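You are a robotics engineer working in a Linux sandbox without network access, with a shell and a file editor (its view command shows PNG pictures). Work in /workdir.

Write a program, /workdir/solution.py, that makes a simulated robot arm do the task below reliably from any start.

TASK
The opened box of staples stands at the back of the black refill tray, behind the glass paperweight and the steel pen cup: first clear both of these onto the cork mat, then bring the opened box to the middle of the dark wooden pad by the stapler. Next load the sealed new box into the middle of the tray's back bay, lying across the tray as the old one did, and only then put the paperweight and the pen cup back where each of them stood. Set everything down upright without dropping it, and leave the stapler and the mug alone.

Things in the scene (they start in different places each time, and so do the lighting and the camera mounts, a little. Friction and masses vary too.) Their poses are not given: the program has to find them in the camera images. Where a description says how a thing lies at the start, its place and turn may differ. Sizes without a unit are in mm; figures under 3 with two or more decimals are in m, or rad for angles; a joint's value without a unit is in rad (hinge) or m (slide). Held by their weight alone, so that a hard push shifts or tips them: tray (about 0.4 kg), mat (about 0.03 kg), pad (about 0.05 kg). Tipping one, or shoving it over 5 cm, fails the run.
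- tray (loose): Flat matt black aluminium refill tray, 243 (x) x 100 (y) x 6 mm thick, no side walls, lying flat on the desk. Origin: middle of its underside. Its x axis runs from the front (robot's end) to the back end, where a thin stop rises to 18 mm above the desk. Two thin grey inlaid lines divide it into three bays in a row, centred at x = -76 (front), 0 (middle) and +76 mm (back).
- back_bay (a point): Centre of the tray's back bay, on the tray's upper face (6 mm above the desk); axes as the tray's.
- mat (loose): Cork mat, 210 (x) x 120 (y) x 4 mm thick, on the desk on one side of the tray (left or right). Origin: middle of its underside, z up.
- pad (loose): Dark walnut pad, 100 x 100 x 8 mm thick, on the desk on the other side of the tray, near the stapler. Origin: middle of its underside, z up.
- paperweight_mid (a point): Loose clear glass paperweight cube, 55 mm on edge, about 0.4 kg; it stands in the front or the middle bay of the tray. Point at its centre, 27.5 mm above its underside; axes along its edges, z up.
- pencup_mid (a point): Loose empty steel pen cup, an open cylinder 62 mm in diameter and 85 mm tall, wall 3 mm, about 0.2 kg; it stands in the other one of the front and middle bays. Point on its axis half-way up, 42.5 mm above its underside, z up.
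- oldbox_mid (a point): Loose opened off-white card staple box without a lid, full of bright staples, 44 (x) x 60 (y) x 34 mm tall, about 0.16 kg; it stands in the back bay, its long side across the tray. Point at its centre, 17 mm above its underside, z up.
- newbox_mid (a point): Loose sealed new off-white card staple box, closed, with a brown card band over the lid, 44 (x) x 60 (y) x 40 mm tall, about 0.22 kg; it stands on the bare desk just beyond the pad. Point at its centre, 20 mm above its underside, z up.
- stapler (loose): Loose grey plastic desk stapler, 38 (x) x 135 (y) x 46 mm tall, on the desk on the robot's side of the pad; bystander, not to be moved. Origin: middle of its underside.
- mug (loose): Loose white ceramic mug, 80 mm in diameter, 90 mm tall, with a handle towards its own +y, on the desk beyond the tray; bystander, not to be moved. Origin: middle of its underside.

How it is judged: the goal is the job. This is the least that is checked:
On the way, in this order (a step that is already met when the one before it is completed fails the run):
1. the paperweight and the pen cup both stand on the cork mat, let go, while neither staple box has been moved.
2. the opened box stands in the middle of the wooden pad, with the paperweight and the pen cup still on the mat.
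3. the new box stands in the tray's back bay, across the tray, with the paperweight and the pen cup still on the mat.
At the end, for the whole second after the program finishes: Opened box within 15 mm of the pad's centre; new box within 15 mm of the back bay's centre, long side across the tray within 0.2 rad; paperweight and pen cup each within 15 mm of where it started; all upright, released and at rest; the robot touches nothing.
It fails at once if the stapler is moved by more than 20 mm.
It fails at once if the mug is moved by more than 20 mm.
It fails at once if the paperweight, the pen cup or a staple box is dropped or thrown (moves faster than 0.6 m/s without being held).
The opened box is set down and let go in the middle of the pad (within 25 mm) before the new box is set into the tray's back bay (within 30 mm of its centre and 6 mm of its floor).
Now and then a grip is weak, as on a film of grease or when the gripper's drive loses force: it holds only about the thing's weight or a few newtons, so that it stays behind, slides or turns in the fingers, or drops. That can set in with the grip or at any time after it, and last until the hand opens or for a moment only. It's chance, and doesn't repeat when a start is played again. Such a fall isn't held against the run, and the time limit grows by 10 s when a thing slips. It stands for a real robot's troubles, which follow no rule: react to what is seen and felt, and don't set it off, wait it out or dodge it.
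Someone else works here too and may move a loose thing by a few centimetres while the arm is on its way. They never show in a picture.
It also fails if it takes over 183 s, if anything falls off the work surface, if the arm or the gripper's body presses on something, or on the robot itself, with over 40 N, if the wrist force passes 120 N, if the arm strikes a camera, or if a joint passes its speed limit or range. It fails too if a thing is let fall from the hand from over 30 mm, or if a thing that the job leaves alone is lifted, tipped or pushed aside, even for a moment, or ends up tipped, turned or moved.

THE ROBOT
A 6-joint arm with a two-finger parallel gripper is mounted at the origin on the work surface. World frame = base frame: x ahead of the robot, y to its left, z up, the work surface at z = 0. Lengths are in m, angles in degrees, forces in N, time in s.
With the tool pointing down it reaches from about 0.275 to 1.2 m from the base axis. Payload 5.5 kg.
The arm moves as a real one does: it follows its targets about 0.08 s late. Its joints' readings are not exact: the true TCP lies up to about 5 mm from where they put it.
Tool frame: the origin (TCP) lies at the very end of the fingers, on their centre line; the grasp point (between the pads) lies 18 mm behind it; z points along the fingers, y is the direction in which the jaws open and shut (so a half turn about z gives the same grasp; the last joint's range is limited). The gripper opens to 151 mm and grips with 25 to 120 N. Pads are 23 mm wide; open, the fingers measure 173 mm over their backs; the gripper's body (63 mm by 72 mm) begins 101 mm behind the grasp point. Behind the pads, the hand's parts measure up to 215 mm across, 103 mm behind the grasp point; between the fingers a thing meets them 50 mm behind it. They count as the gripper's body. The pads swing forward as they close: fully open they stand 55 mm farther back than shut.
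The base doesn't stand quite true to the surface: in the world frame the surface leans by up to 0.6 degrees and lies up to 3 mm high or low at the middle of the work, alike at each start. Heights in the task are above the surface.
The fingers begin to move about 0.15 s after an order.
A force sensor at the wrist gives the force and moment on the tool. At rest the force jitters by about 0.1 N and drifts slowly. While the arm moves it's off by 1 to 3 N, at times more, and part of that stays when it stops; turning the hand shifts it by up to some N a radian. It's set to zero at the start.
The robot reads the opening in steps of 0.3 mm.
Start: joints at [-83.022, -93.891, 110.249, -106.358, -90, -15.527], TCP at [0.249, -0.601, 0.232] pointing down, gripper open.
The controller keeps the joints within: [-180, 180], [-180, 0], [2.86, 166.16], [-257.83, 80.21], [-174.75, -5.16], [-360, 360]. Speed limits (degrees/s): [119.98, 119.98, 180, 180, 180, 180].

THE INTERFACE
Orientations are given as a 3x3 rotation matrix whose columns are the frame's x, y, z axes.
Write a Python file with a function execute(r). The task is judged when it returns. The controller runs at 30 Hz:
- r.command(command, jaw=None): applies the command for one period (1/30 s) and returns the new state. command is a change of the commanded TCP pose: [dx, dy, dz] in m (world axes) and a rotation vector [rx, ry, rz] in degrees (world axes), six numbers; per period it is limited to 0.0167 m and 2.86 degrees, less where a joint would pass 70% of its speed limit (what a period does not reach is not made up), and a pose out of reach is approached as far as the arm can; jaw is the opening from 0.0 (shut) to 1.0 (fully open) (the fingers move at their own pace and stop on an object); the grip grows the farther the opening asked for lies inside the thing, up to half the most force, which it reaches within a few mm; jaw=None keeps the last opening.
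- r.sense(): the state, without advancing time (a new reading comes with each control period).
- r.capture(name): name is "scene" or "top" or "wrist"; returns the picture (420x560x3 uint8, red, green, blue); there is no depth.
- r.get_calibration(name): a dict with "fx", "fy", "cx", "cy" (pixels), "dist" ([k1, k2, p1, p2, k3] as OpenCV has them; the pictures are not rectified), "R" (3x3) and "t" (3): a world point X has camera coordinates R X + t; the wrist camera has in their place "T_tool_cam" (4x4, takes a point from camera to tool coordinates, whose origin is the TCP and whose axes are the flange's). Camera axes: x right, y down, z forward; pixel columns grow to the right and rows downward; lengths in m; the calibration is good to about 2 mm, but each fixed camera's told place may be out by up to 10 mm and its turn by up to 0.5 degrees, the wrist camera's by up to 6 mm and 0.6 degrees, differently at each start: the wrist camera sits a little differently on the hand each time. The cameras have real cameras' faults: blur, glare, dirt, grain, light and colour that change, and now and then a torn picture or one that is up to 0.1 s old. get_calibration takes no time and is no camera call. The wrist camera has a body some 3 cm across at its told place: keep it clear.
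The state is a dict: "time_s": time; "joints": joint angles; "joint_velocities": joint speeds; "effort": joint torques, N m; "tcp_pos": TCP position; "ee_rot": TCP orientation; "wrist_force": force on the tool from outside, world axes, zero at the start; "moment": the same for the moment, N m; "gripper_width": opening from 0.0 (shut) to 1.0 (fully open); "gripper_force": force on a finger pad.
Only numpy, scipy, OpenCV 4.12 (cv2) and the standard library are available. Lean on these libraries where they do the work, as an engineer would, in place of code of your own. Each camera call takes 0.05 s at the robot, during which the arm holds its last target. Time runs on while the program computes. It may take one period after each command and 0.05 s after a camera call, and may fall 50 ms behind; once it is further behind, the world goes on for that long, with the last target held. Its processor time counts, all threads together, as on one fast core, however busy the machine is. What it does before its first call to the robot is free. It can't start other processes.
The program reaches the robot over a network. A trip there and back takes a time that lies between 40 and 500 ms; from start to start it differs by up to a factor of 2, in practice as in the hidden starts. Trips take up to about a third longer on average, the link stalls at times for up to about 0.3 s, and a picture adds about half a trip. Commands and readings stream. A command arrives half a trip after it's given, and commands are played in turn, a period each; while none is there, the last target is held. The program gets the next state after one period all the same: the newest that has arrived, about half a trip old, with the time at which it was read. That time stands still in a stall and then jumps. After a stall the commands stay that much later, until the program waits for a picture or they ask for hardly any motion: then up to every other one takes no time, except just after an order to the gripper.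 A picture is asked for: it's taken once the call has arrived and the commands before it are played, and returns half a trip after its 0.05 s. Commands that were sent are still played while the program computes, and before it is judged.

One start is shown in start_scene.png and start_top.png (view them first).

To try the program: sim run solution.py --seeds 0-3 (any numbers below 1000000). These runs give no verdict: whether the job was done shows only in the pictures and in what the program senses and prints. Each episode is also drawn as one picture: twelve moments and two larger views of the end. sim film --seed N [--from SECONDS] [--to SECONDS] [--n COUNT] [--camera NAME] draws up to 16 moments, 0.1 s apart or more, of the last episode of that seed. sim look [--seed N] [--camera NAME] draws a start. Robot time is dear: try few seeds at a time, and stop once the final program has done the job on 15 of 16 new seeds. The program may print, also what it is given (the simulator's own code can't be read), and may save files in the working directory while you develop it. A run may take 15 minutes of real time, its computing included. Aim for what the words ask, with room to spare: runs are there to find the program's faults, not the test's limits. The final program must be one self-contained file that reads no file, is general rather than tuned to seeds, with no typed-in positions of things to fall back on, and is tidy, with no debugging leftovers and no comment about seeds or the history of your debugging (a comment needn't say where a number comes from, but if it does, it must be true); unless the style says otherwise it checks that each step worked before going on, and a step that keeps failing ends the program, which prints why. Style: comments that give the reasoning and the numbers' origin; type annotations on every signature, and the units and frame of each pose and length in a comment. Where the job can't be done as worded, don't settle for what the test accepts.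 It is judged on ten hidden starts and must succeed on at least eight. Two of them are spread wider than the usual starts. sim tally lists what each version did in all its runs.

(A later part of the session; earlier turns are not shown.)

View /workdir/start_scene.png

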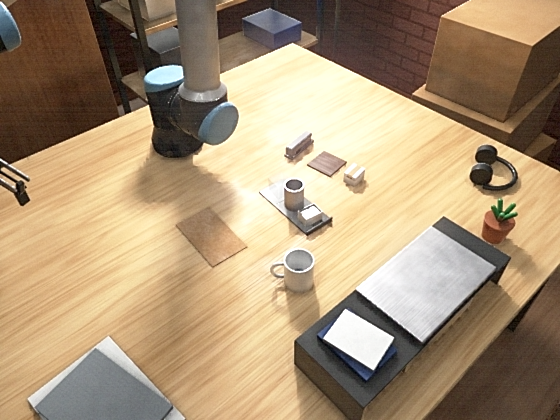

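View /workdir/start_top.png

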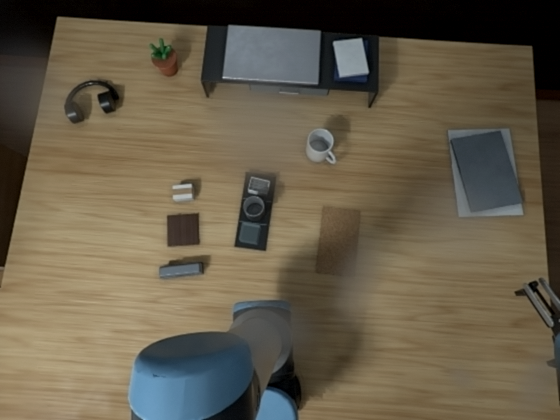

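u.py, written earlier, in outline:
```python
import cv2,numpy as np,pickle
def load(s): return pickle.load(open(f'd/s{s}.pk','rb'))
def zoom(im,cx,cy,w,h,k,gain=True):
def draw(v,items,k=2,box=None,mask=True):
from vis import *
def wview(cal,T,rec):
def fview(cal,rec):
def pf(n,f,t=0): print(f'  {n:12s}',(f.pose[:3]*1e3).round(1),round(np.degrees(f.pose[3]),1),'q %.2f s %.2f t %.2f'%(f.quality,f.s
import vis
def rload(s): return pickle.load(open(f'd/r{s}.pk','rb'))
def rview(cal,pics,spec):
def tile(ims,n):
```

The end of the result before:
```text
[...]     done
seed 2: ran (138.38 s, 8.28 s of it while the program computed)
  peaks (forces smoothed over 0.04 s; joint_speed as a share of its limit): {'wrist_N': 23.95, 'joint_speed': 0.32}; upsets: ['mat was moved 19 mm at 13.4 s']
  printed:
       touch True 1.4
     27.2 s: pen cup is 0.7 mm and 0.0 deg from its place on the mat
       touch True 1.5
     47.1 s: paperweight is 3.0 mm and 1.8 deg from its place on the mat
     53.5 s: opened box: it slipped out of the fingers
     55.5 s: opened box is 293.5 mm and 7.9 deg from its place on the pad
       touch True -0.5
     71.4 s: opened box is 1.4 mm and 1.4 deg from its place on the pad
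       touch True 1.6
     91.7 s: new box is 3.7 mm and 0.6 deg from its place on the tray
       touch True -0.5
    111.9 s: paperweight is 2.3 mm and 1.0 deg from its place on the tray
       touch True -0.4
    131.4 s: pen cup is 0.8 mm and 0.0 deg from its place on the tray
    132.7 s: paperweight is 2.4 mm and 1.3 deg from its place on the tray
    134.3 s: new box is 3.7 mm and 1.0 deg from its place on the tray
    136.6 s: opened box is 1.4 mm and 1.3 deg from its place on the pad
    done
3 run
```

View /workdir/pics/film_12_2.png

```bash
cd /workdir; grep drawn out.txt; python3 -c "
from u import *
sheet(0,'m0.png',lambda i,f:i>6,n=10,k=1,w=200)
cal,pics,tr,fits=rload(1)
print([round(p[2]['time_s'],1) for p in pics])
for c,j,s in tr[180:720:5]: print(round(s['time_s'],2),s['tcp_pos'],round(s['wrist_force'][2],1),round(s['gripper_width']*151,1),round(s['gripper_force']))
"
```

View /workdir/m0.png

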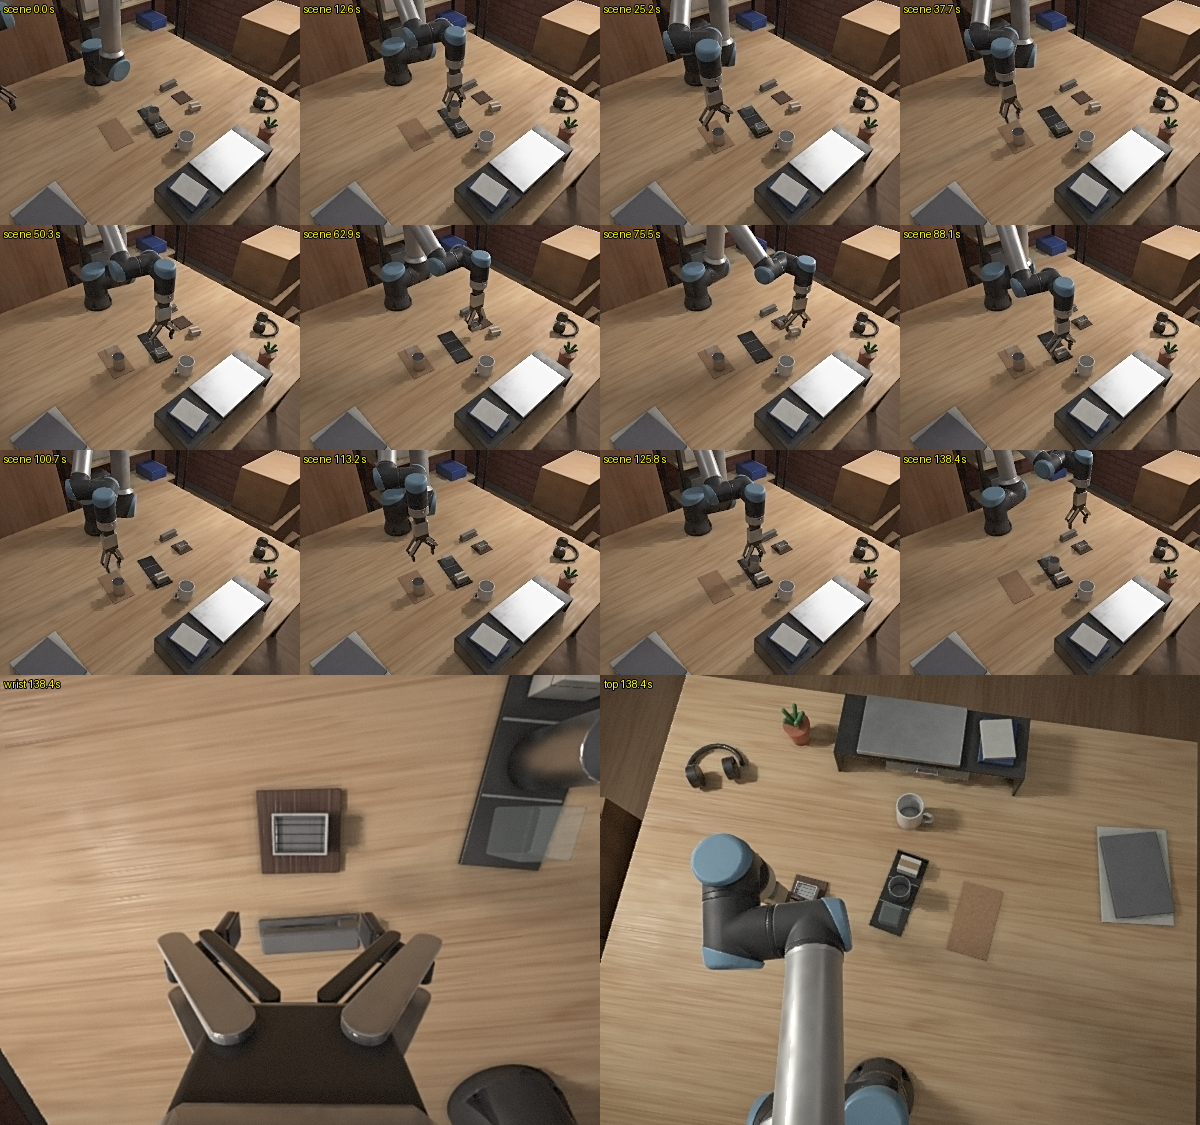

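```text
seed 0 drawn, picture: /workdir/pics/film_12_0.png
seed 1 drawn, picture: /workdir/pics/film_12_1.png
seed 2 drawn, picture: /workdir/pics/film_12_2.png
[0.2, 2.0, 2.3, 5.7, 7.1, 8.9, 10.6, 16.8, 25.0, 27.2, 29.0, 36.7, 47.3, 49.5, 51.6, 57.3, 65.0, 66.6, 68.6, 74.1, 82.2, 84.8, 86.6, 94.2, 104.3, 106.7, 108.3, 114.7, 123.1, 124.6, 126.1, 128.3]
9.72 [0.4038 0.0905 0.1142] 0.3 98.6 0
9.88 [0.4262 0.0959 0.1107] 1.1 98.6 0
10.03 [0.4342 0.0979 0.0978] -0.4 98.6 0
10.19 [0.4345 0.0982 0.0886] -0.4 98.6 0
10.66 [0.4348 0.0981 0.0879] 0.2 98.6 0
10.83 [0.4348 0.0981 0.0879] -0.1 98.6 0
10.99 [0.4349 0.0981 0.0866] 0.4 98.6 0
11.13 [0.435 0.098 0.082] 0.2 98.6 0
11.33 [0.4351 0.0979 0.0722] 0.1 98.6 0
11.49 [0.4352 0.0978 0.0643] -0.2 98.6 0
11.65 [0.4353 0.0977 0.0564] -0.1 98.6 0
11.83 [0.4353 0.0976 0.0493] -0.2 98.6 0
11.98 [0.4354 0.0976 0.0477] -0.2 98.6 0
12.15 [0.4355 0.0976 0.0477] -0.1 98.6 0
12.31 [0.4355 0.0976 0.0477] -0.3 93.6 0
12.46 [0.4355 0.0976 0.0477] -0.2 69.5 0
12.66 [0.4361 0.0975 0.0482] 5.4 59.9 64
12.83 [0.436  0.0975 0.0482] 2.3 59.9 64
13.0 [0.4351 0.0976 0.051 ] -2.4 59.6 64
13.16 [0.4352 0.0976 0.0607] -2.1 59.6 64
13.33 [0.4353 0.0976 0.0746] -2.0 59.6 64
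13.49 [0.4354 0.0976 0.0865] -1.4 59.6 64
13.64 [0.4355 0.0976 0.0927] -1.8 59.6 64
13.82 [0.4353 0.0976 0.0936] -2.3 59.6 64
14.0 [0.4352 0.0975 0.0935] -2.2 59.6 64
14.16 [0.432  0.0945 0.0935] -1.5 59.6 64
14.32 [0.4199 0.0832 0.0935] -1.7 59.6 64
14.5 [0.4024 0.0667 0.0935] -2.8 59.6 64
14.63 [0.3894 0.0537 0.0936] -2.0 59.6 64
14.82 [0.3795 0.0318 0.0935] -1.9 59.6 64
14.99 [0.3806 0.0091 0.0935] -1.5 59.6 64
15.17 [ 0.3832 -0.0152  0.0935] -2.2 59.6 64
15.32 [ 0.3854 -0.0361  0.0935] -2.7 59.6 64
15.48 [ 0.3878 -0.0593  0.0935] -1.7 59.6 64
15.65 [ 0.3903 -0.0825  0.0935] -2.3 59.6 64
15.82 [ 0.3923 -0.1023  0.0935] -2.5 59.6 64
15.99 [ 0.3948 -0.1254  0.0935] -2.0 59.6 64
16.16 [ 0.3972 -0.1486  0.0935] -1.9 59.6 64
16.32 [ 0.3994 -0.1688  0.0936] -1.8 59.6 64
16.48 [ 0.4001 -0.1766  0.0935] -2.1 59.6 64
17.06 [ 0.4002 -0.1772  0.0935] -1.8 59.6 64
17.23 [ 0.4003 -0.1771  0.0935] -1.9 59.6 64
17.41 [ 0.4016 -0.1767  0.0935] -2.3 59.6 64
17.52 [ 0.4028 -0.1764  0.0935] -2.1 59.6 64
17.73 [ 0.4033 -0.1762  0.0935] -2.0 59.6 64
17.89 [ 0.4034 -0.1762  0.0924] -1.7 59.6 64
18.07 [ 0.4033 -0.1762  0.0901] -1.8 59.6 64
18.23 [ 0.4034 -0.1762  0.0881] -1.9 59.6 64
18.41 [ 0.4033 -0.1762  0.0863] -1.8 59.6 64
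18.57 [ 0.4033 -0.1762  0.0842] -1.9 59.6 64
18.7 [ 0.4033 -0.1762  0.083 ] -1.7 59.6 64
18.88 [ 0.4033 -0.1762  0.0806] -1.9 59.6 64
19.07 [ 0.4033 -0.1762  0.0782] -2.2 59.6 64
19.23 [ 0.4033 -0.1762  0.0765] -1.8 59.6 64
19.41 [ 0.4033 -0.1762  0.0741] -2.0 59.6 64
19.56 [ 0.4033 -0.1762  0.0724] -2.1 59.6 64
19.73 [ 0.4033 -0.1762  0.0702] -2.0 59.6 64
19.9 [ 0.4033 -0.1762  0.0682] -2.1 59.6 64
20.07 [ 0.4033 -0.1762  0.0661] -1.9 59.6 64
20.22 [ 0.4033 -0.1762  0.0643] -1.9 59.6 64
20.4 [ 0.4033 -0.1762  0.0621] -2.2 59.6 64
20.56 [ 0.4033 -0.1762  0.0603] -2.0 59.6 64
20.73 [ 0.4033 -0.1762  0.0582] -1.6 59.6 64
20.9 [ 0.4033 -0.1762  0.0561] -2.3 59.6 64
21.07 [ 0.4033 -0.1762  0.0541] -1.9 59.6 64
21.23 [ 0.4033 -0.1762  0.0521] -2.1 59.6 64
21.4 [ 0.4033 -0.1761  0.0506] -2.1 59.6 64
21.53 [ 0.4033 -0.1762  0.0502] -1.6 59.6 64
21.73 [ 0.4033 -0.1762  0.0491] -1.7 59.6 64
21.9 [ 0.4033 -0.1762  0.0484] -1.7 59.6 64
22.06 [ 0.4033 -0.1762  0.0476] -2.0 59.6 64
22.23 [ 0.4037 -0.1765  0.0472] 19.5 59.9 65
22.4 [ 0.404  -0.1768  0.0471] 29.9 59.9 66
22.57 [ 0.4035 -0.1764  0.0462] 0.4 78.1 0
22.73 [ 0.4035 -0.1763  0.0461] 0.1 98.6 0
22.87 [ 0.4035 -0.1763  0.0461] 0.2 98.6 0
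23.07 [ 0.4034 -0.1762  0.047 ] -0.6 98.6 0
23.23 [ 0.4032 -0.1761  0.0583] -1.0 98.6 0
23.37 [ 0.4034 -0.1762  0.0776] -0.1 98.6 0
23.57 [ 0.4037 -0.1765  0.1066] 1.3 98.6 0
23.73 [ 0.4037 -0.1765  0.1138] 0.3 98.6 0
23.9 [ 0.4035 -0.1763  0.1142] -0.0 98.6 0
24.06 [ 0.4031 -0.1764  0.1141] -0.3 98.6 0
24.24 [ 0.3904 -0.1794  0.1141] 0.2 100.1 0
24.4 [ 0.3641 -0.1856  0.1142] -0.4 100.1 0
24.57 [ 0.3427 -0.1906  0.1141] -0.2 100.1 0
25.27 [ 0.3401 -0.1912  0.1141] 0.3 100.1 0
25.43 [ 0.3401 -0.1912  0.1141] 0.2 100.1 0
25.57 [ 0.3405 -0.19    0.1141] 0.1 100.1 0
25.76 [ 0.3474 -0.1706  0.1142] -0.5 100.1 0
25.94 [ 0.3631 -0.1259  0.1141] 0.3 100.1 0
26.1 [ 0.3776 -0.084   0.1142] 0.1 100.1 0
26.27 [ 0.3922 -0.042   0.1142] -0.2 100.1 0
26.44 [0.4083 0.0042 0.1142] -0.4 100.1 0
26.6 [0.4228 0.046  0.1142] -0.6 100.1 0
26.77 [0.4371 0.0873 0.1142] 0.6 100.1 0
26.8 [0.4386 0.0915 0.1142] 0.4 100.1 0
27.51 [0.4431 0.1049 0.1141] -0.1 100.1 0
27.68 [0.4432 0.1049 0.1141] -0.1 100.1 0
27.84 [0.4477 0.1055 0.1141] 0.2 91.0 0
28.01 [0.4668 0.1078 0.1142] 0.4 91.0 0
28.17 [0.4902 0.1105 0.1134] 0.6 91.0 0
28.33 [0.5057 0.1122 0.1027] 1.1 91.0 0
28.51 [0.5078 0.1126 0.0781] -0.4 91.0 0
28.67 [0.5075 0.1127 0.0635] -1.2 91.0 0
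29.18 [0.5078 0.1126 0.0608] 0.1 91.0 0
29.36 [0.5078 0.1126 0.0608] -0.1 91.0 0
29.52 [0.5079 0.1126 0.0599] 0.3 91.0 0
```

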